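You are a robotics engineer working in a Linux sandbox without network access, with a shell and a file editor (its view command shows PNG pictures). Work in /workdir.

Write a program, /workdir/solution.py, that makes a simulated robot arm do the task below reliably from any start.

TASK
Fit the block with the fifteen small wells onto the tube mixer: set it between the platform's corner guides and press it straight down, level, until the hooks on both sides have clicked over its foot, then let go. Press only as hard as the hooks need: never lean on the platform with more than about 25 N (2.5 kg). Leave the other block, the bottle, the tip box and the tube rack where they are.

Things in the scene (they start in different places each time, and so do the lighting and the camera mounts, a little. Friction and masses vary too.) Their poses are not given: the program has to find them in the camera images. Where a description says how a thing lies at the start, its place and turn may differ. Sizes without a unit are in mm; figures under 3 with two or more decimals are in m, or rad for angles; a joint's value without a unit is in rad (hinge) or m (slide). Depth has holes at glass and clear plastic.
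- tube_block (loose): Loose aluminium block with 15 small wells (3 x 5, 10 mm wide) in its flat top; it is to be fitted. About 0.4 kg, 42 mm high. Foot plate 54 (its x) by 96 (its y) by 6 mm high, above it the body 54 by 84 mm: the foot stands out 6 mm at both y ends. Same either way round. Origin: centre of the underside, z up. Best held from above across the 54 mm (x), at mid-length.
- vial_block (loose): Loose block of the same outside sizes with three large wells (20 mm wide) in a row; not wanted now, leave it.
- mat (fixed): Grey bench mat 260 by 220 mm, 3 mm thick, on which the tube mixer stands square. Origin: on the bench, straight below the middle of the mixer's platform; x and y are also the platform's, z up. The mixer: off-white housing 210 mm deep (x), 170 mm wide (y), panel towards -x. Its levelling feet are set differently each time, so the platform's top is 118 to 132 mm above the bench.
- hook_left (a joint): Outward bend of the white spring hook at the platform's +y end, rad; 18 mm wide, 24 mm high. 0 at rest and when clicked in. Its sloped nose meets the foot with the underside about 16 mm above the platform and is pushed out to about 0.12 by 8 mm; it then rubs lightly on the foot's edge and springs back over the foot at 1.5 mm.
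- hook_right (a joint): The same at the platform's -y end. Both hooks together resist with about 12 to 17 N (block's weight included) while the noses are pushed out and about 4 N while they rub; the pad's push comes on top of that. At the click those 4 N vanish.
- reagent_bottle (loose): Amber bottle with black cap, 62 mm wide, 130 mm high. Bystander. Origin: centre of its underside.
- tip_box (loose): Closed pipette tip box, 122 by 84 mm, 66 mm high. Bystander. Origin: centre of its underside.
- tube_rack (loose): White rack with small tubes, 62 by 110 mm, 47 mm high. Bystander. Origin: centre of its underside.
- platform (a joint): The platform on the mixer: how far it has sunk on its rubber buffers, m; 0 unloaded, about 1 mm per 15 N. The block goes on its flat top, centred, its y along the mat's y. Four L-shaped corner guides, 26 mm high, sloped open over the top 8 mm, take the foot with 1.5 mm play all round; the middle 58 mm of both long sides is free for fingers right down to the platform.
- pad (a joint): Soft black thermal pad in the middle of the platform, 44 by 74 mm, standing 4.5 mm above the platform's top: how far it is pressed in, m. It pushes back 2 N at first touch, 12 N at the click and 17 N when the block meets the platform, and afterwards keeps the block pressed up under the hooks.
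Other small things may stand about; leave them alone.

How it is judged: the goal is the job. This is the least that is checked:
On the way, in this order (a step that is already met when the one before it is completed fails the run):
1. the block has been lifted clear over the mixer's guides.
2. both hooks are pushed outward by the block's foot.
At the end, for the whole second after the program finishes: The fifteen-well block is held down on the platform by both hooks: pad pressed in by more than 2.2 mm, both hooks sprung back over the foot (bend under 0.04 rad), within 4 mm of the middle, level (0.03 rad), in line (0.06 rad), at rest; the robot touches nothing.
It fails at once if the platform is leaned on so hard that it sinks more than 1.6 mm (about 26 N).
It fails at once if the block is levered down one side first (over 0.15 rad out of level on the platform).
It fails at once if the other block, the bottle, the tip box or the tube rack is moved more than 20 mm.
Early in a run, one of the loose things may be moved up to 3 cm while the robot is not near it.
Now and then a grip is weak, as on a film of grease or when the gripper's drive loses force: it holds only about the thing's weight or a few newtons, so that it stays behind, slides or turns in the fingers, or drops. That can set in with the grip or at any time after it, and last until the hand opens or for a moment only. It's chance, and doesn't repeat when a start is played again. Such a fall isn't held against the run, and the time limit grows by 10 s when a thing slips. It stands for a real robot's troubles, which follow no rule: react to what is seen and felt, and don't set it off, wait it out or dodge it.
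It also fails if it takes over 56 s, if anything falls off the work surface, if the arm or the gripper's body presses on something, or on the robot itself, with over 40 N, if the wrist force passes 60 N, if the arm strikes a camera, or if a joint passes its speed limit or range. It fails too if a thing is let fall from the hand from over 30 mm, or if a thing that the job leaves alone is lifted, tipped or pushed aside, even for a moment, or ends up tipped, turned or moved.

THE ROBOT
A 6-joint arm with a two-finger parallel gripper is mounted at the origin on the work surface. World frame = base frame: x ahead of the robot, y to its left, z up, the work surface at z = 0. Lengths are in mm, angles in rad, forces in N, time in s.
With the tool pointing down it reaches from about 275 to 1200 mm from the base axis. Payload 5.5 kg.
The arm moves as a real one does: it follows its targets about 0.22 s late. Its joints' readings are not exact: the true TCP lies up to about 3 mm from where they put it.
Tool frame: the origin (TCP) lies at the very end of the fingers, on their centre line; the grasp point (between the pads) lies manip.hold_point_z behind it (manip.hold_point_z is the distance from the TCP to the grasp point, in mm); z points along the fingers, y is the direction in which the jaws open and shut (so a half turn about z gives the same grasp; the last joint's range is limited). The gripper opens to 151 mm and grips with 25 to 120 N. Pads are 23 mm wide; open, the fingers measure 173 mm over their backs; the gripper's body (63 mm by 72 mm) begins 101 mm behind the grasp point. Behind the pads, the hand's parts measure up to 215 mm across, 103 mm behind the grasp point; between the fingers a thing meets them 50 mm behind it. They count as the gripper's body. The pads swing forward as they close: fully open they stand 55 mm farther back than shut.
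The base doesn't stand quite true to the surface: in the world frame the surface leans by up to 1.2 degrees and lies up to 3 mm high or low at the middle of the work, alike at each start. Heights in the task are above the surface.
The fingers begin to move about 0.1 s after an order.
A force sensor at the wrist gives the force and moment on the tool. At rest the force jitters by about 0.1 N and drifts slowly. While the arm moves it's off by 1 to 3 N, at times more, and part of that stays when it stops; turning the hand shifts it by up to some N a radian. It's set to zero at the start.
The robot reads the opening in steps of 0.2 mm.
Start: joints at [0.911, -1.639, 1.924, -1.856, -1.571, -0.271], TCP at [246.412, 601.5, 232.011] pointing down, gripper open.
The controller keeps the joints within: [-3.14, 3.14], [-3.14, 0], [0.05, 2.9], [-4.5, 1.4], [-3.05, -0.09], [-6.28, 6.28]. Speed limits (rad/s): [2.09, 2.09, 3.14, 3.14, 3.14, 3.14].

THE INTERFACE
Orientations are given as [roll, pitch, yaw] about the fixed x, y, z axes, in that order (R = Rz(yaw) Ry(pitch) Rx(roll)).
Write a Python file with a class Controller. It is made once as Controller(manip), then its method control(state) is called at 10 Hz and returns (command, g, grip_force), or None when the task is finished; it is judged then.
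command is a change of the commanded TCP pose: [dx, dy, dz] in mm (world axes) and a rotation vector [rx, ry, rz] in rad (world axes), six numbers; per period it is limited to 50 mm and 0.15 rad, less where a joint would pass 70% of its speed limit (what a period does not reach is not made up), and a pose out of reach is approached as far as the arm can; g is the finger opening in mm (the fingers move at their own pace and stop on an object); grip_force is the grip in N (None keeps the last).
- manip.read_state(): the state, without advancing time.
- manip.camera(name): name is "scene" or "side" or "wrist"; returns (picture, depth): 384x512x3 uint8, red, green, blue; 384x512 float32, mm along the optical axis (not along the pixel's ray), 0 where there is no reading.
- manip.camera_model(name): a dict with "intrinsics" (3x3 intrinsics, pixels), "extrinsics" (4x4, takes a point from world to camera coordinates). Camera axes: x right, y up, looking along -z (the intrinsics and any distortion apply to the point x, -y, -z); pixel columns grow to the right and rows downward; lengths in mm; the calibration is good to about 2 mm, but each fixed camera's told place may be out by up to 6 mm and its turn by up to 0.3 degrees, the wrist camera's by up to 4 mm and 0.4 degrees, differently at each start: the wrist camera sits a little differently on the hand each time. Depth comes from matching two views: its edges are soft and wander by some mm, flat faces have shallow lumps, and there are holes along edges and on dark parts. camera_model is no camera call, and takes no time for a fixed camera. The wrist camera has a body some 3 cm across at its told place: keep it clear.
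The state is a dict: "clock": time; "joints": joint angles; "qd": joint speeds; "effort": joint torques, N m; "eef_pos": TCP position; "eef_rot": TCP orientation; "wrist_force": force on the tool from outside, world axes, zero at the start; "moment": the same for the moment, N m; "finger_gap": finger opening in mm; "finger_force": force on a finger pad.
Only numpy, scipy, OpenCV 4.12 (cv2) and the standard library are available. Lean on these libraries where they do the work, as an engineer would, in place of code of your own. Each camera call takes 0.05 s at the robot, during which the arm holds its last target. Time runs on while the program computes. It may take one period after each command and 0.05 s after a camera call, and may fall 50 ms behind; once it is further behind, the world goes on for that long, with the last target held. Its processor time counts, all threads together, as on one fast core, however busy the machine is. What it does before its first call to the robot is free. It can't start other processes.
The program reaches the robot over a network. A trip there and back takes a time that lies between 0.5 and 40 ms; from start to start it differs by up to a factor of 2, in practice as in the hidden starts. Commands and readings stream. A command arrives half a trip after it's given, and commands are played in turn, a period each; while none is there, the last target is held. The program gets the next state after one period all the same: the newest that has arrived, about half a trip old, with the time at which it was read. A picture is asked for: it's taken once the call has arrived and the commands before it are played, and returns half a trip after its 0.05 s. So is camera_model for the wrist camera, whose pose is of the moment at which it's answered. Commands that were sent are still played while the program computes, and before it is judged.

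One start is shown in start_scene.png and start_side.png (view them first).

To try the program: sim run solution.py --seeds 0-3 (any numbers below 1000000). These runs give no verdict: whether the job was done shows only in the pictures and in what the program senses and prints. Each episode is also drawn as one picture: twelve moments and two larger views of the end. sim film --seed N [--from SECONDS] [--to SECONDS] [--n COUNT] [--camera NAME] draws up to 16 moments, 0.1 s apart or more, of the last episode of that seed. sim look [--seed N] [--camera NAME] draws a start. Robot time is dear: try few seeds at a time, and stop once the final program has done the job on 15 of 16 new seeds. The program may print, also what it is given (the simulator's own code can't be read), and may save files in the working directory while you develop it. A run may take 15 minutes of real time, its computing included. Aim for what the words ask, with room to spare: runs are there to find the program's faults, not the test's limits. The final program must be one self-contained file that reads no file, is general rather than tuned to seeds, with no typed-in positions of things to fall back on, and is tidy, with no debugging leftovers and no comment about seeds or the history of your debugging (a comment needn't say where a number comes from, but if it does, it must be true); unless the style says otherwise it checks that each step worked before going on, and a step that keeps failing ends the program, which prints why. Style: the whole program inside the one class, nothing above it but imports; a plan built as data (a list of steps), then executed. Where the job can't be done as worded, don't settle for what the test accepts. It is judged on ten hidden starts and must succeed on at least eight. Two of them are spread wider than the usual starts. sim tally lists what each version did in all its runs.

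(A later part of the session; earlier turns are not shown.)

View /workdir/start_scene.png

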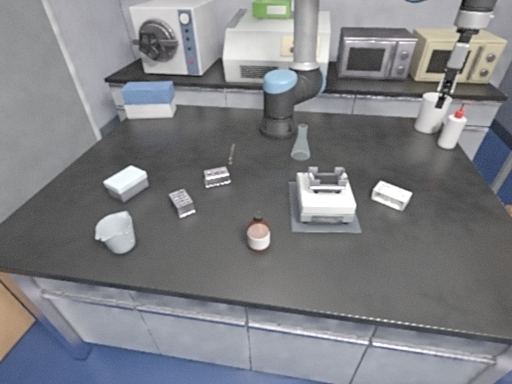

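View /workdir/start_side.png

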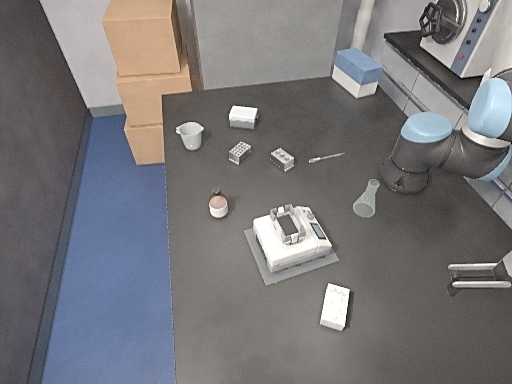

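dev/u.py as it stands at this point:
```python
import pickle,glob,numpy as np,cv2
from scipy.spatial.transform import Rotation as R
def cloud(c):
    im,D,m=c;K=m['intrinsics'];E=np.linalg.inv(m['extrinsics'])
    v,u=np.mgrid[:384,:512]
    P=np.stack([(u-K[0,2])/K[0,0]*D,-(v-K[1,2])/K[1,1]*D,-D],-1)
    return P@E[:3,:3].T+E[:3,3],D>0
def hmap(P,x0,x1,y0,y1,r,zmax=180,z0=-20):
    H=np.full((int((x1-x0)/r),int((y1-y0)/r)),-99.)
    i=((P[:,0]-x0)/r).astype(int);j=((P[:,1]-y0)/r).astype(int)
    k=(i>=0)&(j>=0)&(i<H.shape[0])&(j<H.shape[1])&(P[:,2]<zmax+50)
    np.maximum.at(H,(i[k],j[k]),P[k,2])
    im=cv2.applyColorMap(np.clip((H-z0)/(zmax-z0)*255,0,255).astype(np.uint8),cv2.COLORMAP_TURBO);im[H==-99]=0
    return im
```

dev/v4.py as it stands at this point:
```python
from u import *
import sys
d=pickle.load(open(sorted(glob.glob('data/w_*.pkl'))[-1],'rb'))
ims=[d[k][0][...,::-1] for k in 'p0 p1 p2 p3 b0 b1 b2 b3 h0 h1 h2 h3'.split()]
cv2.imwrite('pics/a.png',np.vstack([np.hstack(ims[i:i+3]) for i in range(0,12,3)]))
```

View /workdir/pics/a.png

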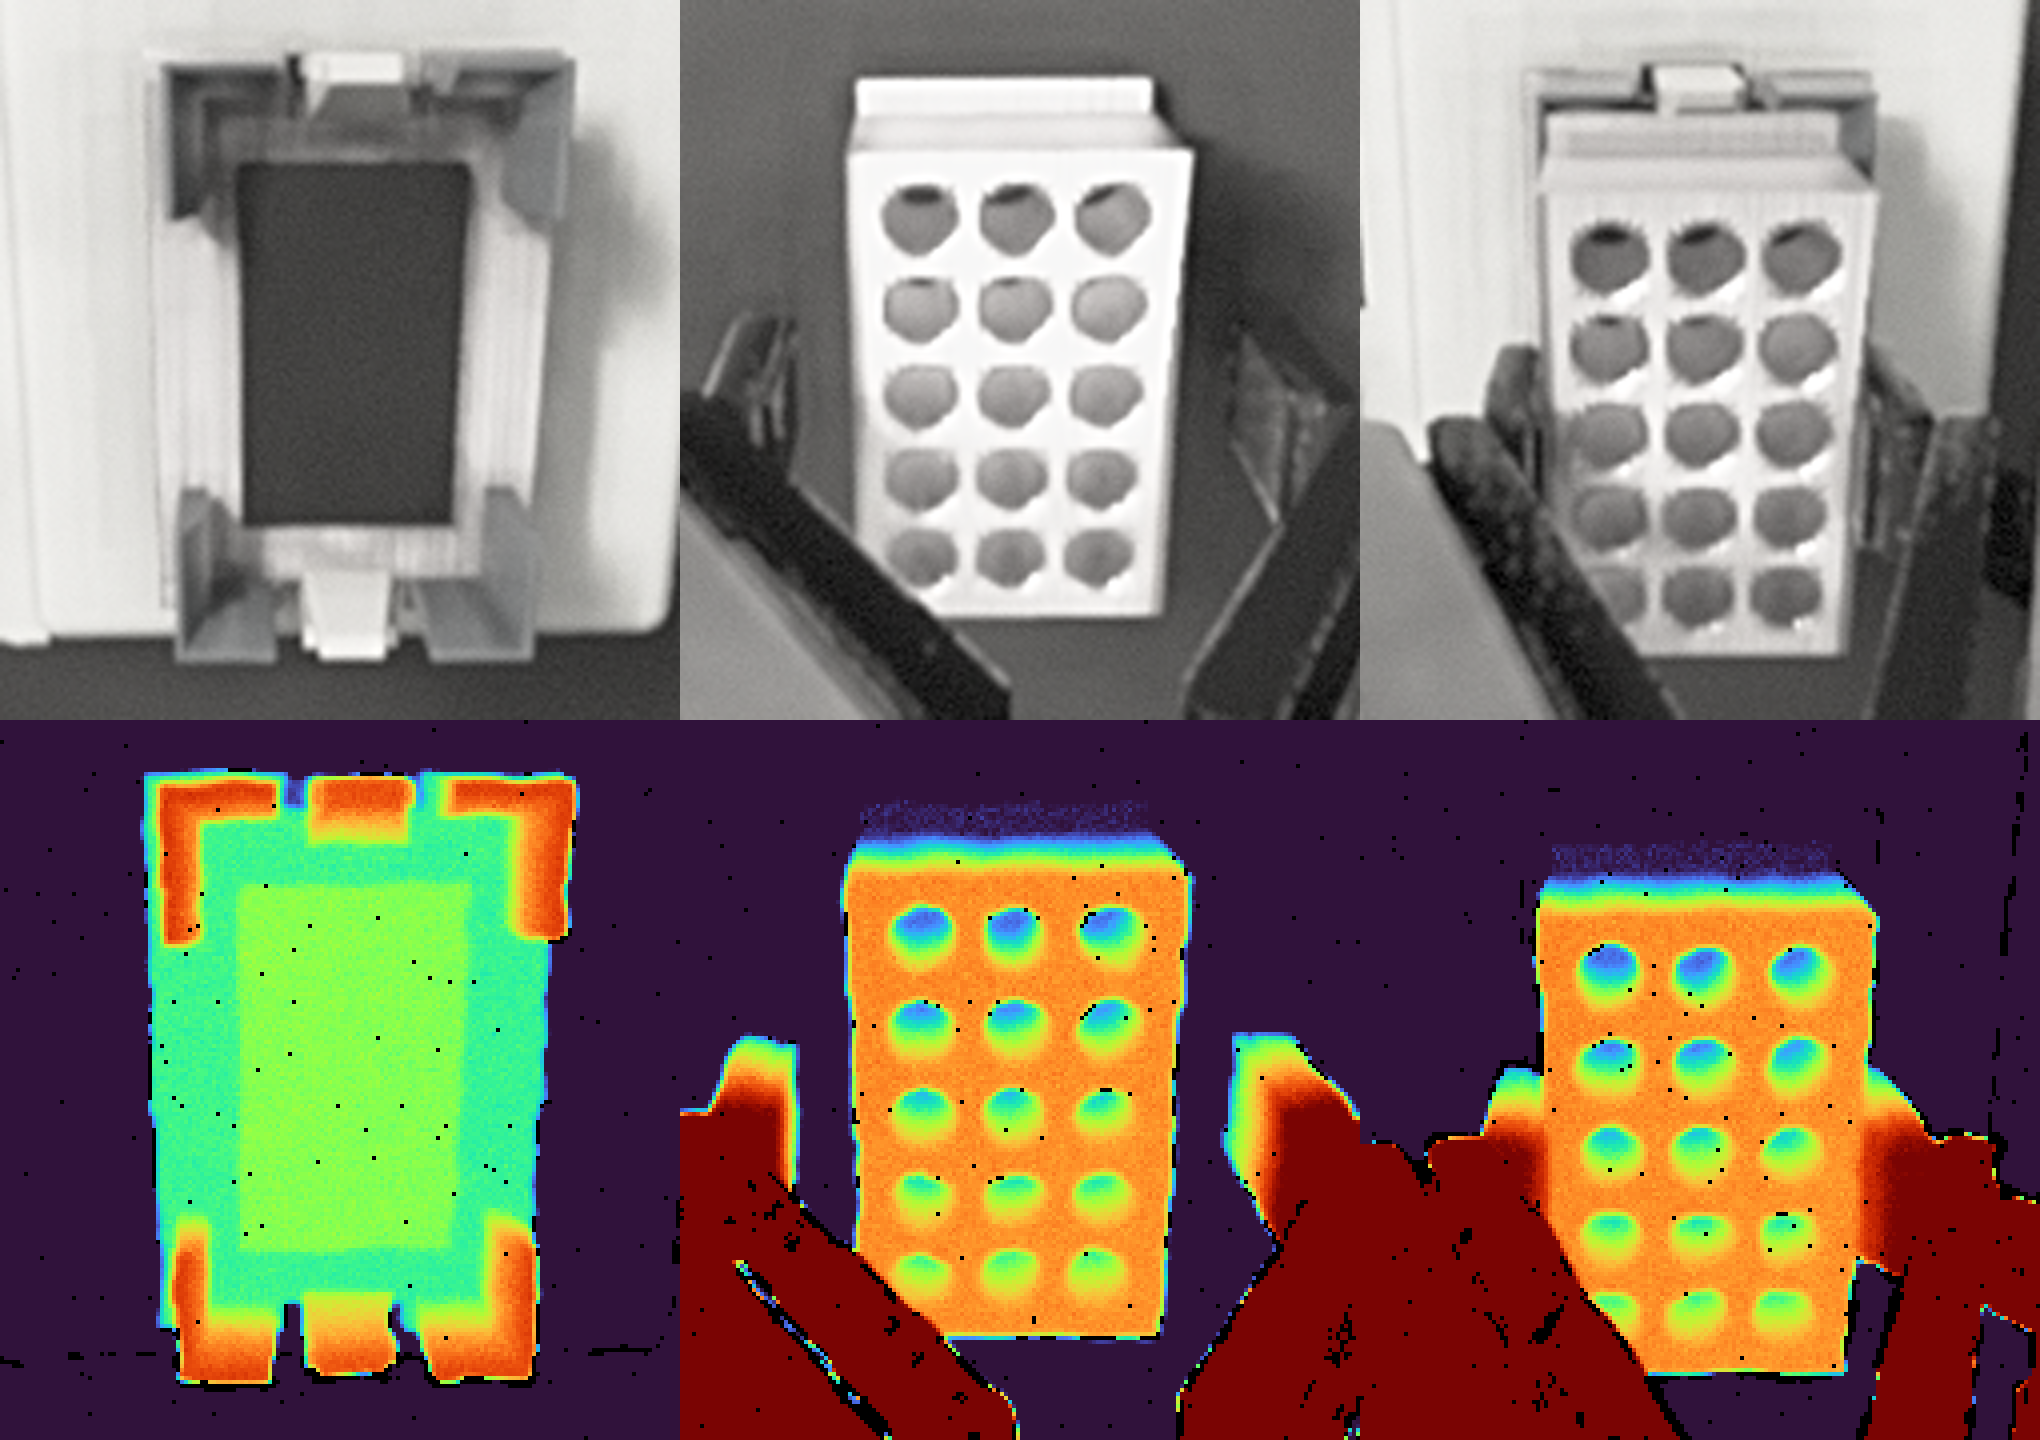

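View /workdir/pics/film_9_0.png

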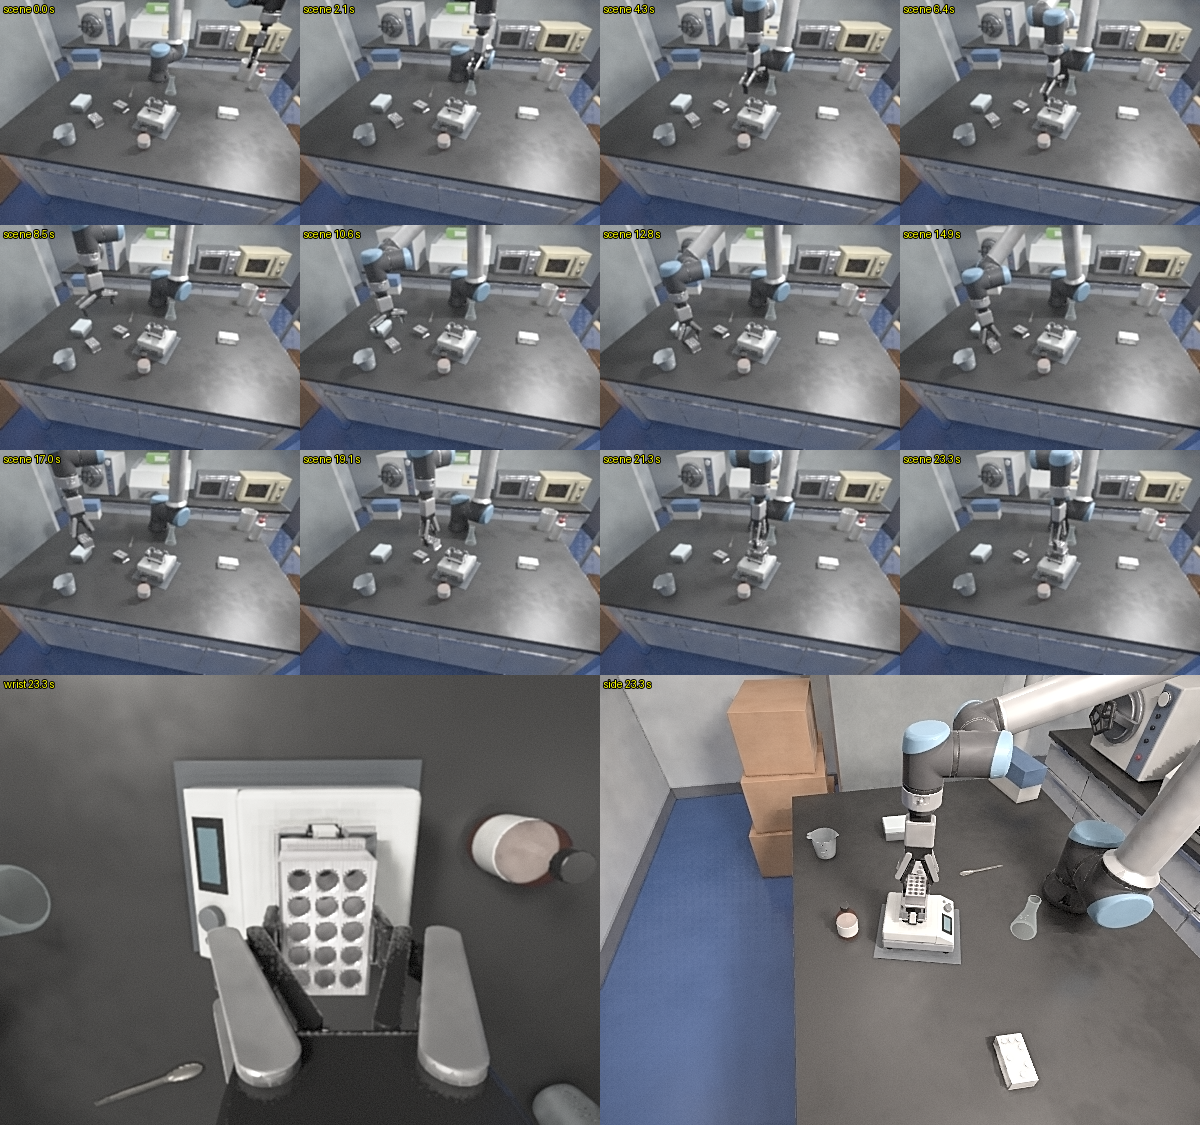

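```bash
cd /workdir; cat > dev/v6.py <<'E'
from u import *
import time
from scipy import ndimage as ndi
from scipy.sparse.csgraph import connected_components
from scipy.spatial.distance import cdist
np.set_printoptions(precision=2,suppress=True,linewidth=150)
d=pickle.load(open(sorted(glob.glob('data/w_*.pkl'))[0],'rb'))
def plane(P,tols=(4,2,1)):
    c=np.median(P,0);k=np.ones(len(P),bool)
    for t in tols+(None,):
        c=P[k].mean(0);n=np.linalg.eigh(np.cov(P[k].T))[1][:,0];n*=np.sign(n[2])
        if t:k=abs((P-c)@n)<t
    return c,n
def tool(k):
    st=d[k+'_st'];T=np.eye(4);T[:3,:3]=R.from_euler('xyz',st['eef_rot']).as_matrix();T[:3,3]=st['eef_pos'];return T
for k in 'b0 b1 b2 b3 h0 h1 h2 h3'.split():
  for thr in (1.5,3,5):
    t0=time.time()
    im,D,m=d[k];K=m['intrinsics'];E=np.linalg.inv(m['extrinsics'])
    v,u=np.mgrid[:384,:512];rays=np.stack([(u-K[0,2])/K[0,0],-(v-K[1,2])/K[1,1],-np.ones(u.shape)],-1)@E[:3,:3].T
    D=np.where(D>0,D,cv2.medianBlur(D,5));P=E[:3,3]+rays*D[...,None]
    Z=P[...,2].astype(np.float32);Z[D==0]=-100
    top=cv2.morphologyEx(Z,cv2.MORPH_CLOSE,np.ones((25,25),np.uint8))
    c0=P[205,290] if k[0]=='h' or k=='b3' else P[170,286]
    near=(np.linalg.norm(P[...,:2]-c0[:2],axis=-1)<50)
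    zt=np.median(Z[near&(Z>c0[2]-20)&(Z<c0[2]+20)]);c,n=plane(P[near&(abs(Z-zt)<3)])
    h=(P-c)@n;Q=E[:3,3]+rays*(((c-E[:3,3])@n)/(rays@n))[...,None]
    L,N=ndi.label(h<-thr);W=[]
    for i,sl in enumerate(ndi.find_objects(L)):
        q=Q[sl][L[sl]==i+1]
        if 15<len(q)<400 and np.linalg.norm(q.mean(0)-c)<50 and np.linalg.norm(q-q.mean(0),axis=1).max()<8:W.append(q.mean(0))
    W=np.array(W);T=tool(k);Wt=(W-T[:3,3])@T[:3,:3]
    ctr=(Wt.max(0)+Wt.min(0))/2;ij=np.round((Wt-ctr)[:,:2]/15.3)
    A=np.linalg.lstsq(np.c_[ij,np.ones(len(ij))],Wt,rcond=None)[0]
    print(k,thr,len(W),'tool',A[2],'world',T[:3,:3]@A[2]+T[:3,3],A[0],A[1],'n',n*1000,'res',np.std(np.c_[ij,np.ones(len(ij))]@A-Wt,0)[:2])
  Pt=(P[D>0]-T[:3,3])@T[:3,:3]
  if k=='b3':
    q=Pt[(abs(Pt[:,0])<15)&(abs(Pt[:,2]-A[2,2])<1.5)&(abs(Pt[:,1])<33)];print('side',np.percentile(q[:,1],[.5,99.5]))
    g=im.mean(2);Qt=(Q-T[:3,3])@T[:3,:3]
    for x in (-30,-10,10,30):
        q=Qt[(abs(Qt[...,0]-x)<2)&(g>160)&(abs(Qt[...,1])<35)];print(x,q[:,1].min(),q[:,1].max())
    print('far',Qt[(abs(Qt[...,1])<10)&(g>160)&(abs(Qt[...,0])<50)][:,0].min())
    print('depth ends',np.percentile(Qt[(abs(Qt[...,1])<20)&(abs(h)<1.5)&(abs(Qt[...,0])<50)][:,0],[.5,99.5]))
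ims=[]
for k in ['b1','b2','h1']:
    P,ok=cloud(d[k]);T=tool(k);Pt=(P[ok]-T[:3,3])@T[:3,:3];Pt=Pt[(Pt[:,2]<10)]
    I=np.zeros((600,880,3),np.uint8)
    for x,y,z in Pt:
        if -140<z<10 and abs(y)<109: I[int((z+140)*4),int((y+110)*4)]=(255,int(np.clip(x*6+128,0,255)),0 if x>13 else 255)
    for z in range(0,600,40):I[z,::4]=120
    for y in range(0,880,40):I[::4,y]=120
    ims.append(I)
cv2.imwrite('pics/a.png',np.vstack(ims))
for s in d['tr'][110:]:print(round(s['clock'],2),s['eef_pos'],s['wrist_force'],s['moment'],round(s['finger_gap'],1),round(s['finger_force'],1))
E
python3 dev/v6.py
```

View /workdir/pics/a.png

```text
b0 1.5 15 tool [-14.01  19.1  165.89] world [ 652.58 -320.64   33.84] [15.56 -0.47  0.23] [ 0.57 15.54 -0.02] n [  7.68   0.23 999.97] res [0.26 0.38]
b0 3 15 tool [-13.86  19.01 165.89] world [ 652.6  -320.47   33.84] [15.5  -0.44  0.23] [ 0.5  15.57 -0.02] n [  7.68   0.23 999.97] res [0.31 0.38]
b0 5 15 tool [-13.71  19.09 165.9 ] world [ 652.76 -320.4    33.84] [15.49 -0.44  0.23] [ 0.56 15.51 -0.02] n [  7.68   0.23 999.97] res [0.27 0.42]
b1 1.5 15 tool [ 7.18 19.04 43.88] world [ 653.31 -321.26   36.24] [15.45 -0.41 -0.03] [ 0.47 15.38  0.13] n [  5.44 -19.33 999.8 ] res [0.26 0.25]
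b1 3 15 tool [ 7.36 18.97 43.88] world [ 653.37 -321.08   36.24] [15.44 -0.44 -0.03] [ 0.47 15.38  0.13] n [  5.44 -19.33 999.8 ] res [0.24 0.27]
b1 5 15 tool [ 7.62 18.92 43.88] world [ 653.49 -320.85   36.24] [15.4  -0.4  -0.03] [ 0.49 15.4   0.13] n [  5.44 -19.33 999.8 ] res [0.24 0.27]
b2 1.5 15 tool [ 1.42 -0.08 43.59] world [ 653.73 -320.94   36.43] [15.42 -0.21 -0.03] [ 0.12 15.32  0.12] n [  4.91 -18.82 999.81] res [0.24 0.23]
b2 3 15 tool [ 1.63 -0.1  43.59] world [ 653.84 -320.76   36.43] [15.37 -0.21 -0.03] [ 0.12 15.31  0.12] n [  4.91 -18.82 999.81] res [0.2  0.19]
b2 5 15 tool [ 1.83 -0.18 43.59] world [ 653.9  -320.55   36.44] [15.32 -0.17 -0.03] [ 0.09 15.28  0.12] n [  4.91 -18.82 999.81] res [0.25 0.22]
b3 1.5 15 tool [  2.09  -0.18 -34.08] world [ 654.06 -321.31   36.28] [15.45 -0.07 -0.08] [ 0.11 15.35  0.11] n [  2.67 -20.82 999.78] res [0.18 0.22]
b3 3 15 tool [  2.38  -0.25 -34.08] world [ 654.18 -321.03   36.29] [15.41 -0.05 -0.08] [ 0.14 15.32  0.11] n [  2.67 -20.82 999.78] res [0.18 0.22]
b3 5 15 tool [  2.72  -0.29 -34.08] world [ 654.35 -320.74   36.3 ] [15.34 -0.06 -0.08] [ 0.15 15.27  0.11] n [  2.67 -20.82 999.78] res [0.15 0.22]
side [-26.18  26.02]
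-30 -24.81208507956866 26.88746911384966
-10 -26.617160188088935 26.37983518698173
10 -26.90984911700926 26.38722816828426
30 -27.15726477099355 26.48302740262587
far -40.574425210066956
depth ends [-39.76  43.51]
h0 1.5 15 tool [  2.17   1.28 -33.67] world [ 655.59 -322.42   36.26] [15.38 -0.13 -0.07] [-0.06 15.2   0.13] n [  3.49 -20.48 999.78] res [0.24 0.46]
h0 3 15 tool [  2.47   1.21 -33.67] world [ 655.72 -322.14   36.27] [15.35 -0.12 -0.07] [-0.02 15.15  0.13] n [  3.49 -20.48 999.78] res [0.26 0.45]
h0 5 15 tool [  2.76   1.16 -33.67] world [ 655.86 -321.89   36.27] [15.31 -0.13 -0.07] [-0.01 15.16  0.13] n [  3.49 -20.48 999.78] res [0.23 0.41]
h1 1.5 15 tool [  2.14   1.29 -33.63] world [ 654.99 -321.95  243.08] [15.38 -0.19 -0.07] [-0.   15.11  0.12] n [  4.21 -21.54 999.76] res [0.22 0.44]
h1 3 15 tool [  2.38   1.2  -33.63] world [ 655.07 -321.71  243.09] [15.36 -0.17 -0.07] [-0.01 15.11  0.12] n [  4.21 -21.54 999.76] res [0.15 0.44]
h1 5 15 tool [  2.72   1.15 -33.64] world [ 655.23 -321.4   243.09] [15.3  -0.17 -0.07] [ 0.03 15.06  0.12] n [  4.21 -21.54 999.76] res [0.16 0.37]
h2 1.5 15 tool [  2.15   1.33 -33.67] world [580.43  65.64 233.24] [15.39 -0.16 -0.06] [ 0.01 15.18  0.13] n [  7.81 -18.54 999.8 ] res [0.19 0.5 ]
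h2 3 15 tool [  2.43   1.26 -33.67] world [580.45  65.93 233.24] [15.35 -0.15 -0.06] [ 0.02 15.19  0.13] n [  7.81 -18.54 999.8 ] res [0.19 0.42]
h2 5 15 tool [  2.72   1.21 -33.67] world [580.49  66.22 233.25] [15.3  -0.14 -0.05] [ 0.04 15.14  0.13] n [  7.81 -18.54 999.8 ] res [0.19 0.4 ]
h3 1.5 15 tool [  2.15   1.3  -33.64] world [580.4   65.69 211.26] [15.4  -0.12 -0.05] [-0.09 15.15  0.14] n [  8.82 -18.15 999.8 ] res [0.3  0.39]
h3 3 15 tool [  2.44   1.23 -33.64] world [580.41  65.98 211.26] [15.38 -0.13 -0.04] [-0.05 15.13  0.14] n [  8.82 -18.15 999.8 ] res [0.27 0.35]
h3 5 15 tool [  2.74   1.15 -33.64] world [580.42  66.3  211.27] [15.34 -0.13 -0.04] [-0.07 15.07  0.14] n [  8.82 -18.15 999.8 ] res [0.25 0.34]
11.61 [ 652.85 -322.64   80.  ] [-0.08  0.02 -0.11] [-0.01 -0.01 -0.01] 80.1 0.0
11.71 [ 652.9  -322.65   80.  ] [-0.05  0.09  0.01] [-0.02  0.   -0.01] 80.1 0.0
11.81 [ 652.91 -322.66   80.  ] [ 0.    0.09 -0.1 ] [-0.03 -0.03 -0.  ] 80.1 0.0
11.99 [ 652.92 -322.67   79.99] [0.08 0.13 0.04] [-0.02 -0.01 -0.01] 80.1 0.0
12.09 [ 652.96 -322.7    79.6 ] [0.24 0.14 0.17] [-0.02 -0.01 -0.01] 80.1 0.0
12.19 [ 653.01 -322.73   77.98] [ 0.07 -0.13  0.28] [-0.02 -0.03  0.01] 80.1 0.0
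12.29 [ 653.04 -322.74   74.52] [0.05 0.21 0.3 ] [-0.01 -0.02 -0.01] 80.1 0.0
12.39 [ 653.06 -322.77   69.07] [-0.29  0.34  0.04] [-0.01 -0.02  0.01] 80.1 0.0
12.49 [ 653.07 -322.77   61.82] [-0.13  0.74  0.32] [-0.03 -0.02 -0.02] 80.1 0.0
12.59 [ 653.08 -322.78   53.22] [-0.07  0.41  0.16] [-0.03 -0.02 -0.01] 80.1 0.0
12.69 [ 653.06 -322.78   43.8 ] [-0.17 -0.22  0.02] [-0.01 -0.02 -0.01] 80.1 0.0
12.79 [ 653.04 -322.76   34.22] [-0.31  0.31 -0.14] [-0.03 -0.02 -0.01] 80.1 0.0
12.89 [ 652.99 -322.72   25.09] [-0.18 -0.24 -0.33] [-0.02 -0.02  0.01] 80.1 0.0
12.99 [ 652.94 -322.68   17.07] [ 0.08 -0.49 -0.25] [-0.03 -0.04 -0.  ] 80.1 0.0
13.09 [ 652.89 -322.64   10.69] [ 0.34  0.21 -0.42] [-0.03 -0.03  0.  ] 80.1 0.0
13.19 [ 652.84 -322.62    6.36] [ 0.17  0.18 -0.16] [-0.03 -0.02  0.01] 80.1 0.0
13.29 [ 652.84 -322.62    4.  ] [ 0.12 -0.12 -0.41] [-0.03 -0.02  0.  ] 80.1 0.0
13.39 [ 652.88 -322.62    2.94] [ 0.15 -0.05  0.02] [-0.03 -0.02 -0.01] 80.1 0.0
13.49 [ 652.89 -322.63    2.46] [-0.25  0.14 -0.02] [-0.01 -0.01 -0.  ] 80.1 0.0
13.59 [ 652.91 -322.65    2.28] [-0.01  0.11  0.02] [-0.01 -0.01 -0.01] 80.1 0.0
13.69 [ 652.92 -322.66    2.21] [0.03 0.13 0.17] [-0.02 -0.01  0.  ] 80.1 0.0
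13.88 [ 652.92 -322.66    2.17] [-0.04  0.07  0.14] [-0.02 -0.01 -0.01] 80.1 0.0
13.97 [ 652.92 -322.67    2.16] [-0.1   0.04  0.  ] [-0.04 -0.03  0.  ] 68.4 0.0
14.07 [ 652.93 -322.67    2.19] [-10.39   8.7   35.03] [ 3.07  3.94 -0.  ] 53.0 40.6
14.18 [ 653.29 -322.97    2.59] [ 0.28 -0.13  4.94] [0.02 0.01 0.01] 52.4 65.6
14.28 [ 653.28 -322.97    2.57] [ 0.33 -0.21  4.81] [ 0.01  0.03 -0.02] 52.4 65.6
14.38 [ 653.29 -322.97    2.59] [ 0.27 -0.16  4.87] [0.01 0.02 0.  ] 52.4 65.6
14.47 [ 653.28 -322.98    2.59] [ 0.33 -0.19  4.78] [ 0.02  0.03 -0.  ] 52.4 65.6
14.57 [ 653.28 -322.97    2.59] [ 0.33 -0.2   4.87] [0.02 0.03 0.01] 52.4 65.6
14.68 [ 653.28 -322.98    2.6 ] [ 0.31 -0.2   4.75] [ 0.01  0.03 -0.01] 52.4 65.6
14.78 [ 653.29 -322.98    2.6 ] [ 0.36 -0.21  4.74] [ 0.02  0.02 -0.01] 52.4 65.6
14.96 [ 653.28 -322.98    2.62] [ 1.03 -0.68  2.71] [-0.22 -0.31 -0.02] 52.4 65.5
15.06 [ 652.84 -322.6     2.79] [-0.09  0.21 -4.87] [-0.02  0.01  0.01] 52.4 64.7
15.16 [ 652.46 -322.28    4.83] [-0.32  0.27 -5.4 ] [-0.03 -0.01 -0.01] 52.4 64.7
15.26 [ 652.44 -322.26   10.1 ] [-0.01 -0.   -5.63] [-0.05 -0.01  0.  ] 52.4 64.7
15.36 [ 652.48 -322.3    18.62] [ 0.35 -0.37 -5.71] [-0.04 -0.02 -0.  ] 52.4 64.7
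15.46 [ 652.56 -322.36   30.29] [ 0.43  0.66 -4.81] [-0.03 -0.01 -0.  ] 52.4 64.7
15.56 [ 652.68 -322.46   44.79] [ 0.22 -0.67 -5.08] [-0.05 -0.02  0.  ] 52.4 64.7
15.66 [ 652.8  -322.56   61.58] [ 1.21 -0.54 -5.38] [-0.02 -0.02 -0.01] 52.4 64.7
15.76 [ 652.91 -322.66   80.07] [ 1.1   0.09 -5.05] [-0.02 -0.02 -0.01] 52.4 64.7
15.86 [ 653.01 -322.74   99.52] [ 0.69  0.46 -5.17] [-0.02 -0.02 -0.  ] 52.4 64.7
15.96 [ 653.09 -322.79  119.23] [ 0.38  0.44 -4.93] [-0.05 -0.02 -0.01] 52.4 64.7
16.06 [ 653.12 -322.82  138.41] [ 0.85 -0.34 -4.07] [-0.02 -0.02 -0.01] 52.4 64.7
16.16 [ 653.12 -322.81  156.34] [ 0.13 -0.05 -4.01] [-0.02 -0.01  0.  ] 52.4 64.7
16.26 [ 653.08 -322.79  172.31] [ 0.35 -0.32 -4.41] [-0.03 -0.01  0.  ] 52.4 64.7
16.36 [ 653.02 -322.73  185.72] [ 0.6  -0.58 -4.1 ] [-0.04 -0.   -0.  ] 52.4 64.7
16.46 [ 652.96 -322.68  196.05] [-0.23 -0.28 -3.38] [-0.04 -0.01  0.01] 52.4 64.7
16.56 [ 652.9  -322.63  202.94] [-0.12 -0.11 -3.99] [-0.04 -0.02  0.  ] 52.4 64.7
16.66 [ 652.82 -322.56  206.63] [-0.01  0.16 -4.05] [-0.02 -0.02 -0.01] 52.4 64.7
16.76 [ 652.74 -322.5   208.29] [-0.01  0.26 -4.42] [-0.02 -0.01 -0.  ] 52.4 64.7
16.86 [ 652.71 -322.48  209.01] [ 0.27 -0.02 -4.47] [-0.03 -0.01  0.  ] 52.4 64.7
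16.96 [ 652.65 -322.43  209.28] [ 0.16 -0.07 -4.6 ] [-0.04 -0.02 -0.  ] 52.4 64.7
17.06 [ 652.64 -322.42  209.41] [ 0.23 -0.01 -4.49] [-0.05 -0.03  0.01] 52.4 64.7
17.24 [ 652.64 -322.4   209.48] [ 0.26 -0.1  -4.53] [-0.06 -0.03 -0.01] 52.4 64.7
17.34 [ 652.58 -322.06  209.48] [ 0.26 -0.37 -4.72] [-0.1  -0.03  0.01] 52.4 64.7
17.44 [ 652.31 -320.73  209.44] [ 0.11 -0.67 -4.94] [-0.14 -0.03 -0.  ] 52.4 64.7
17.54 [ 651.76 -317.85  209.38] [ 0.26 -0.09 -5.  ] [-0.13 -0.03 -0.  ] 52.4 64.7
17.64 [ 650.87 -313.12  209.25] [ 0.66 -0.05 -4.88] [-0.14 -0.03 -0.  ] 52.4 64.7
17.74 [ 649.63 -306.48  209.11] [-0.32 -0.65 -4.55] [-0.13 -0.03  0.  ] 52.4 64.7
17.84 [ 648.03 -297.91  208.87] [ 0.47 -0.2  -4.37] [-0.12 -0.04 -0.  ] 52.4 64.7
17.94 [ 646.07 -287.54  208.64] [ 0.09  0.18 -3.99] [-0.15 -0.05  0.  ] 52.4 64.7
18.04 [ 643.8  -275.39  208.34] [-0.08 -0.42 -4.35] [-0.11 -0.04 -0.01] 52.4 64.7
18.14 [ 641.21 -261.65  207.99] [-1.02 -0.55 -4.51] [-0.11 -0.03  0.  ] 52.4 64.7
18.24 [ 638.37 -246.45  207.63] [-0.75 -1.15 -5.16] [-0.11 -0.02  0.  ] 52.4 64.7
18.34 [ 635.29 -230.    207.25] [-0.07 -0.23 -3.8 ] [-0.1  -0.02 -0.  ] 52.4 64.7
18.44 [ 631.97 -212.39  206.79] [-0.76  0.42 -4.27] [-0.09 -0.01  0.  ] 52.4 64.7
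18.54 [ 628.5  -193.89  206.35] [-0.59 -0.1  -3.89] [-0.08 -0.02  0.  ] 52.4 64.7
18.64 [ 624.85 -174.69  205.86] [-0.33  0.66 -4.68] [-0.06 -0.03 -0.01] 52.4 64.7
18.74 [ 621.12 -154.98  205.35] [ 0.06 -0.36 -3.47] [-0.05 -0.01  0.01] 52.4 64.7
18.84 [ 617.34 -135.01  204.85] [-0.52  1.08 -4.78] [-0.03  0.01  0.  ] 52.4 64.7
18.94 [ 613.51 -114.96  204.33] [ 0.28  0.62 -4.56] [-0.03 -0.   -0.  ] 52.4 64.7
19.04 [609.69 -95.05 203.77] [-0.69 -0.26 -4.38] [-0.02  0.01  0.01] 52.4 64.7
19.14 [605.93 -75.54 203.26] [-0.53 -0.4  -4.19] [-0.01 -0.    0.01] 52.4 64.7
19.24 [602.29 -56.61 202.78] [-1.15  0.35 -4.31] [0.   0.02 0.  ] 52.4 64.7
19.34 [598.76 -38.48 202.27] [-0.16 -0.17 -5.89] [ 0.02  0.01 -0.  ] 52.4 64.7
19.44 [595.44 -21.36 201.82] [-0.36  0.72 -4.91] [0.03 0.   0.  ] 52.4 64.7
19.54 [592.32  -5.39 201.39] [-0.24  0.1  -4.32] [ 0.03  0.   -0.  ] 52.4 64.7
19.64 [589.46   9.2  201.01] [-0.18  1.   -4.6 ] [0.04 0.01 0.  ] 52.4 64.7
19.74 [586.88  22.29 200.66] [-0.71  0.38 -4.46] [ 0.05  0.01 -0.01] 52.4 64.7
19.84 [584.61  33.73 200.37] [-0.73 -0.01 -5.15] [ 0.07  0.01 -0.  ] 52.4 64.7
19.94 [582.71  43.39 200.11] [-0.46  0.19 -4.72] [ 0.06  0.01 -0.  ] 52.4 64.7
20.04 [581.16  51.15 199.91] [-0.52  0.38 -4.56] [ 0.07  0.02 -0.01] 52.4 64.7
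20.14 [580.    56.97 199.76] [-0.05  0.07 -4.52] [0.07 0.01 0.  ] 52.4 64.7
20.24 [579.23  60.76 199.65] [-0.41  0.34 -4.59] [ 0.05  0.01 -0.  ] 52.4 64.7
20.34 [578.82  62.8  199.6 ] [-0.03  0.14 -4.54] [ 0.01 -0.    0.01] 52.4 64.7
20.44 [578.64  63.74 199.58] [ 0.06  0.28 -4.43] [-0.   -0.01 -0.01] 52.4 64.7
20.54 [578.55  64.15 199.57] [ 0.08  0.03 -4.41] [-0.03 -0.01 -0.  ] 52.4 64.7
20.64 [578.52  64.32 199.56] [ 0.16 -0.09 -4.57] [-0.03 -0.   -0.02] 52.4 64.7
20.74 [578.5   64.38 199.56] [ 0.01  0.02 -4.67] [-0.02 -0.02  0.  ] 52.4 64.7
20.92 [578.5   64.42 199.53] [-0.09  0.11 -4.43] [-0.04 -0.02 -0.  ] 52.4 64.7
21.02 [578.55  64.42 198.89] [-0.11  0.19 -4.  ] [-0.03 -0.01 -0.  ] 52.4 64.7
21.12 [578.61  64.41 196.56] [ 0.25  0.31 -4.04] [-0.03 -0.01  0.01] 52.4 64.7
21.22 [578.62  64.41 192.22] [ 0.53 -0.18 -3.87] [-0.02 -0.01  0.01] 52.4 64.7
21.32 [578.55  64.42 186.94] [-0.32  0.49 -4.8 ] [-0.01  0.    0.01] 52.4 64.7
21.42 [578.45  64.44 182.44] [ 0.01  0.55 -4.65] [-0.03 -0.02 -0.  ] 52.4 64.7
21.52 [578.39  64.47 179.73] [-0.24  0.15 -4.84] [-0.03  0.   -0.01] 52.4 64.7
21.62 [578.43  64.45 178.49] [-0.05  0.23 -4.76] [-0.03 -0.01  0.  ] 52.4 64.7
21.72 [578.44  64.45 177.94] [ 0.02  0.17 -4.55] [-0.03  0.    0.01] 52.4 64.7
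21.82 [578.46  64.45 177.72] [ 0.11  0.33 -4.49] [-0.02 -0.01 -0.01] 52.4 64.7
21.92 [578.48  64.44 177.63] [-0.04  0.23 -4.36] [-0.05 -0.02  0.01] 52.4 64.7
```

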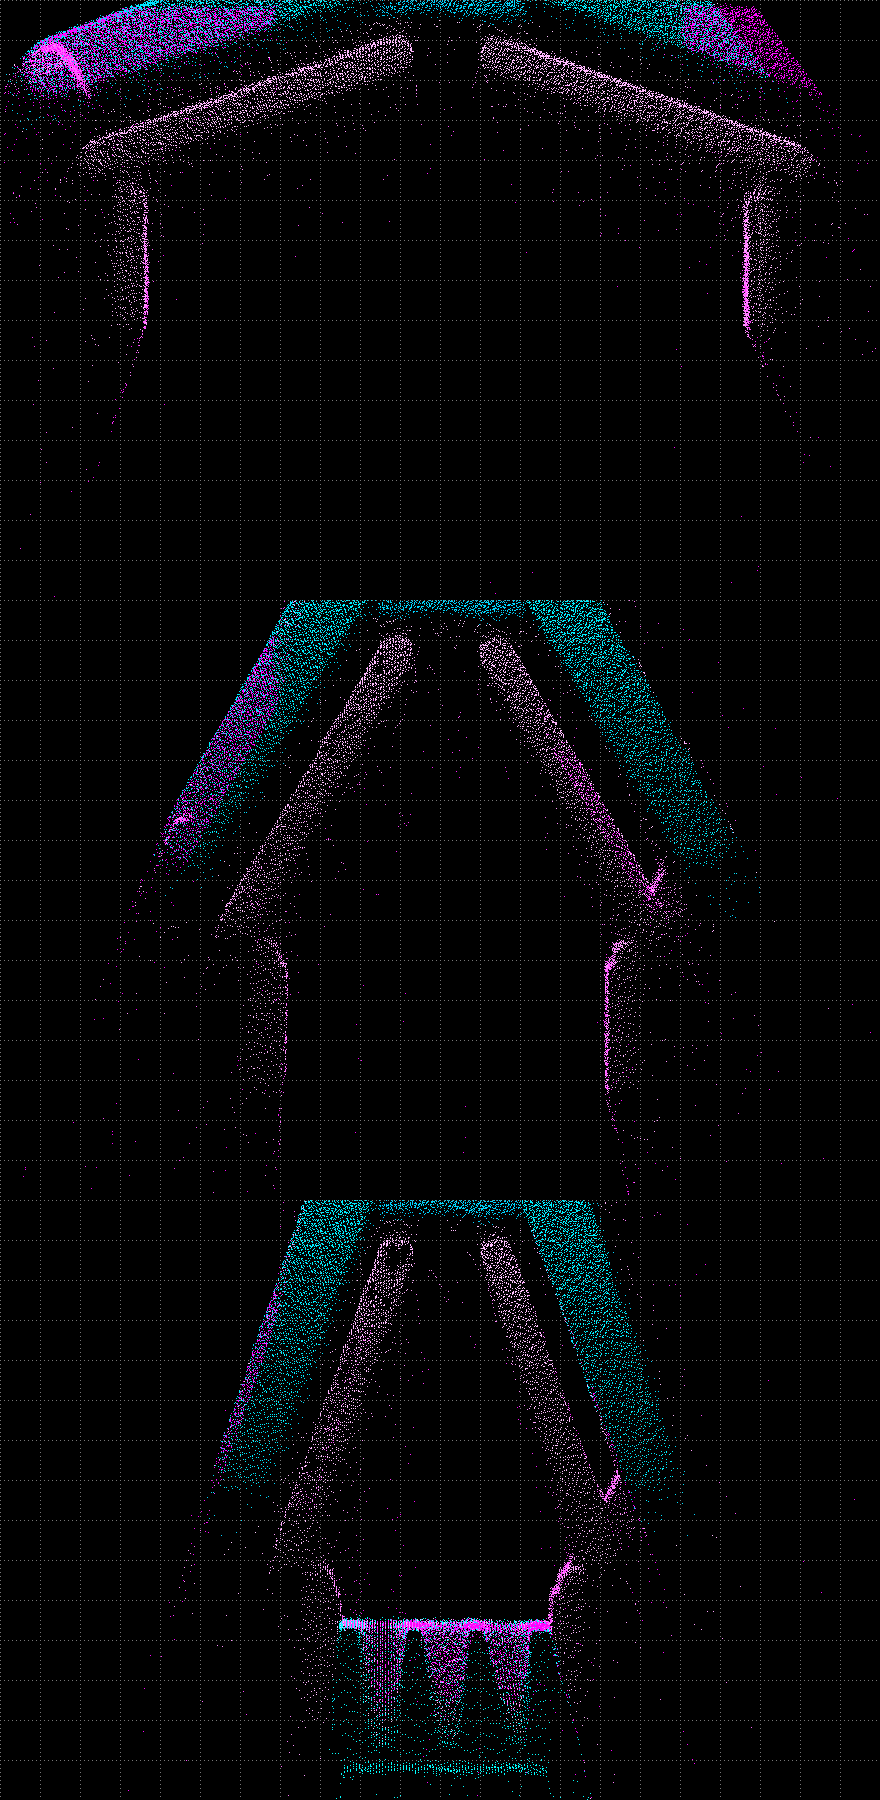

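```bash
cd /workdir; cat > solution.py <<'E'
from types import SimpleNamespace

import cv2
import numpy as np
from scipy import ndimage
from scipy.sparse.csgraph import connected_components
from scipy.spatial import cKDTree
from scipy.spatial.distance import cdist
from scipy.spatial.transform import Rotation


class Controller:
    """Fits the fifteen-well block onto the tube mixer.

    Poses are 4x4 matrices in mm. The block's and the platform's frames have x along
    the long side, z up and the origin in the middle of the faces that meet. Both are
    measured with the wrist camera, so that its mounting error cancels between them.
    """

    class Failed(Exception):
        """A step did not work; `resume` overrides the plan's step to go back to."""

        def __init__(self, why, resume=None):
            super().__init__(why)
            self.resume = resume

    PERIOD = 0.1
    MAX_FAILURES = 4            # of any one step

    BLOCK_WIDTH = 54.0
    BLOCK_HEIGHT = 42.0
    WELL_PITCH = 15.4
    PAD_SIZE = (74.0, 44.0)
    PAD_HEIGHT = 4.5
    GUIDE_HEIGHT = 26.0
    NOSE_HEIGHT = 16.0          # block's underside above the platform as it meets the hooks
    CLICK_HEIGHT = 1.5

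    OPEN = 150.0
    FINGER_THICKNESS = 11.0
    GRIP_FORCE = 90.0
    GRIP_HEIGHT = 3.0           # TCP above the block's underside
    CARRY_HEIGHT = 45.0         # block's underside above the platform

    PRESS_LOAD = 21.0           # N on the platform at which the descent comes to a stop
    SEATED_LOAD = 18.0
    ABORT_LOAD = 22.5

    def __init__(self, manip):
        self.manip = manip
        self.plan = [
            # name, action, step to go back to if it fails
            ("survey the bench", self.survey, "survey the bench"),
            ("measure the platform", self.measure_platform, "measure the platform"),
            ("find the block", self.find_block, "find the block"),
            ("reach around the block", self.reach, "find the block"),
            ("grip", self.grip, "find the block"),
            ("lift", self.lift, "find the block"),
            ("carry", self.carry, "find the block"),
            ("press", self.press, "take a fresh grip"),
            ("release", self.release, "release"),
            ("check the fit", self.check_fit, "take a fresh grip"),
            ("withdraw", self.withdraw, "withdraw"),
        ]
        self.script = self.execute()
        self.state = None
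        self.target = None              # commanded TCP pose
        self.opening = self.OPEN
        self.camera_offset = np.zeros(3)    # wrist camera's error in the tool frame
        self.bench = None               # point and normal
        self.candidates = []            # places where the block may be
        self.platform = None
        self.block = None
        self.in_hand = None             # block's pose in the tool frame
        self.empty_force = np.zeros(3)
        self.weight = 4.0

    # ------------------------------------------------------------------ execution

    def control(self, state):
        self.state = state
        if self.target is None:
            self.target = self.tool()
        before = self.target.copy()
        try:
            next(self.script)
        except StopIteration:
            return None
        return self.difference(self.target, before), self.opening, self.GRIP_FORCE

    def execute(self):
        names = [step[0] for step in self.plan]
        failures = dict.fromkeys(names, 0)
        index = 0
        while index < len(self.plan):
            name, action, fallback = self.plan[index]
            try:
                yield from action()
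                index += 1
            except self.Failed as failure:
                failures[name] += 1
                print(f"{self.state['clock']:.1f} s: '{name}' failed: {failure}")
                if failures[name] >= self.MAX_FAILURES:
                    print(f"Giving up: '{name}' keeps failing.")
                    return
                index = names.index(failure.resume or fallback)
        print(f"{self.state['clock']:.1f} s: the block is fitted.")
E
cat > dev/v7.py <<'E'
from u import *
from scipy import ndimage as ndi
np.set_printoptions(precision=2,suppress=True,linewidth=150)
d=pickle.load(open(sorted(glob.glob('data/w_*.pkl'))[0],'rb'))
exec(open('dev/v6.py').read().split("for k in 'b0")[0].split('rb\'))')[1])
for k in 'p0 p1 p2 p3'.split():
    im,D,m=d[k];K=m['intrinsics'];E=np.linalg.inv(m['extrinsics'])
    v,u=np.mgrid[:384,:512];rays=np.stack([(u-K[0,2])/K[0,0],-(v-K[1,2])/K[1,1],-np.ones(u.shape)],-1)@E[:3,:3].T
    D=D[tuple(ndi.distance_transform_edt(D==0,return_distances=False,return_indices=True))];P=E[:3,3]+rays*D[...,None]
    r=np.linalg.norm(P[...,:2]-[579,64],axis=-1)
    c,n=plane(P[(r<16)&(P[...,2]<170)]);h=(P-c)@n
    cb,nb=plane(P[(r<400)&(abs(P[...,2])<15)][::7],(6,3,2));ch,nh=plane(P[(r<90)&(h<-15)&(h>-40)])
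    h=(P-c)@nb
    print(k,'pad n',n*1e3,'bench',nb*1e3,'housing',nh*1e3,(c-cb)@nb,(c-ch)@nh)
    for nm,M,dz in (('d',abs(h)<2.25,1.1),('rgb',(im.mean(2)<105)&(h>-6)&(h<2),2.2)):
        M=cv2.morphologyEx(M.astype(np.uint8),cv2.MORPH_OPEN,np.ones((5,5)))
        C=max(cv2.findContours(M*(r<55),cv2.RETR_EXTERNAL,cv2.CHAIN_APPROX_NONE)[0],key=cv2.contourArea)[:,0]
        ry=rays[C[:,1],C[:,0]];Q=E[:3,3]+ry*(((c-E[:3,3])@nb-dz)/(ry@nb))[:,None]
        mo=cv2.moments((Q[:,:2]-c[:2]).astype(np.float32))
        print('  ',nm,c[:2]+np.array([mo['m10'],mo['m01']])/mo['m00'],c[2],mo['m00'],round(.5*np.arctan2(2*mo['mu11'],mo['mu20']-mo['mu02']),4),cv2.minAreaRect(Q[:,:2].astype(np.float32))[1])
    T=tool(k);Pt=(P-T[:3,3])@T[:3,:3]
    for s in (-1,1):
        q=Pt[(abs(Pt[...,1]*s-75)<6)&(abs(Pt[...,2]+74)<10)&(abs(Pt[...,0])<20)&(d[k][1]>0)]
        y=np.median(q[:,1]);f=q[abs(q[:,1]-y)<1];g=Pt[(abs(Pt[...,1]-y)<.7)&(abs(Pt[...,0])<10)&(Pt[...,2]<-40)]
        print('   finger',len(q),y,np.percentile(f[:,0],[2,98]),np.percentile(g[:,2],98))
E
python3 dev/v7.py
```

```text
p0 pad n [ -2.94  -9.91 999.95] bench [  6.23 -16.97 999.84] housing [  5.43 -14.93 999.87] 130.87704527450316 36.630861404822205
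   d [581.76  59.12] 131.06328052846672 3042.213533889927 1.2516 (73.45195007324219, 43.50559997558594)
   rgb [582.24  60.7 ] 131.06328052846672 2999.074292012049 1.2682 (76.02935791015625, 42.490779876708984)
   finger 554 -73.75852994377036 [-9.48  8.92] -57.04419938622501
   finger 755 76.69991297613142 [-10.52   9.14] -57.60328690094386
p1 pad n [ 12.78 -15.36 999.8 ] bench [  5.87 -17.21 999.83] housing [  5.4  -15.9  999.86] 130.9384428467321 36.685091678513125
   d [582.38  58.43] 131.08990262114744 3101.0205743800784 1.2709 (73.82433319091797, 44.35416793823242)
   rgb [582.55  60.29] 131.08990262114744 3097.1806733445237 1.3192 (73.75055694580078, 49.647823333740234)
   finger 569 -73.80148036974728 [-9.05  8.88] -57.81284256868727
   finger 770 76.73222619396361 [-10.89   9.39] -57.091055164351104
p2 pad n [  9.32 -16.7  999.82] bench [  6.25 -16.74 999.84] housing [  5.25 -15.51 999.87] 130.85657008000362 36.640431707294866
   d [582.18  59.24] 130.90811026858967 3124.798053571263 1.2719 (74.8152847290039, 44.0327262878418)
   rgb [582.45  60.88] 130.90811026858967 3112.1152121410832 1.3272 (74.0330810546875, 50.36743927001953)
   finger 576 -73.74076576745742 [-8.52  8.89] -56.405076379032536
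   finger 781 76.68380840363525 [-10.76   9.25] -57.06017550260596
p3 pad n [  3.44 -11.65 999.93] bench [  5.92 -17.17 999.84] housing [  4.21 -15.97 999.86] 130.88743577114462 36.667348847846014
   d [582.56  58.58] 130.98759422043116 3111.5723899071927 1.266 (73.70948791503906, 43.81434631347656)
   rgb [583.01  62.4 ] 130.98759422043116 3349.7315090696275 1.3952 (84.66273498535156, 51.760032653808594)
   finger 558 -73.86162580949767 [-9.4   8.96] -58.21029980757138
   finger 753 76.74949714904115 [-10.59   9.48] -57.614731115534624
```

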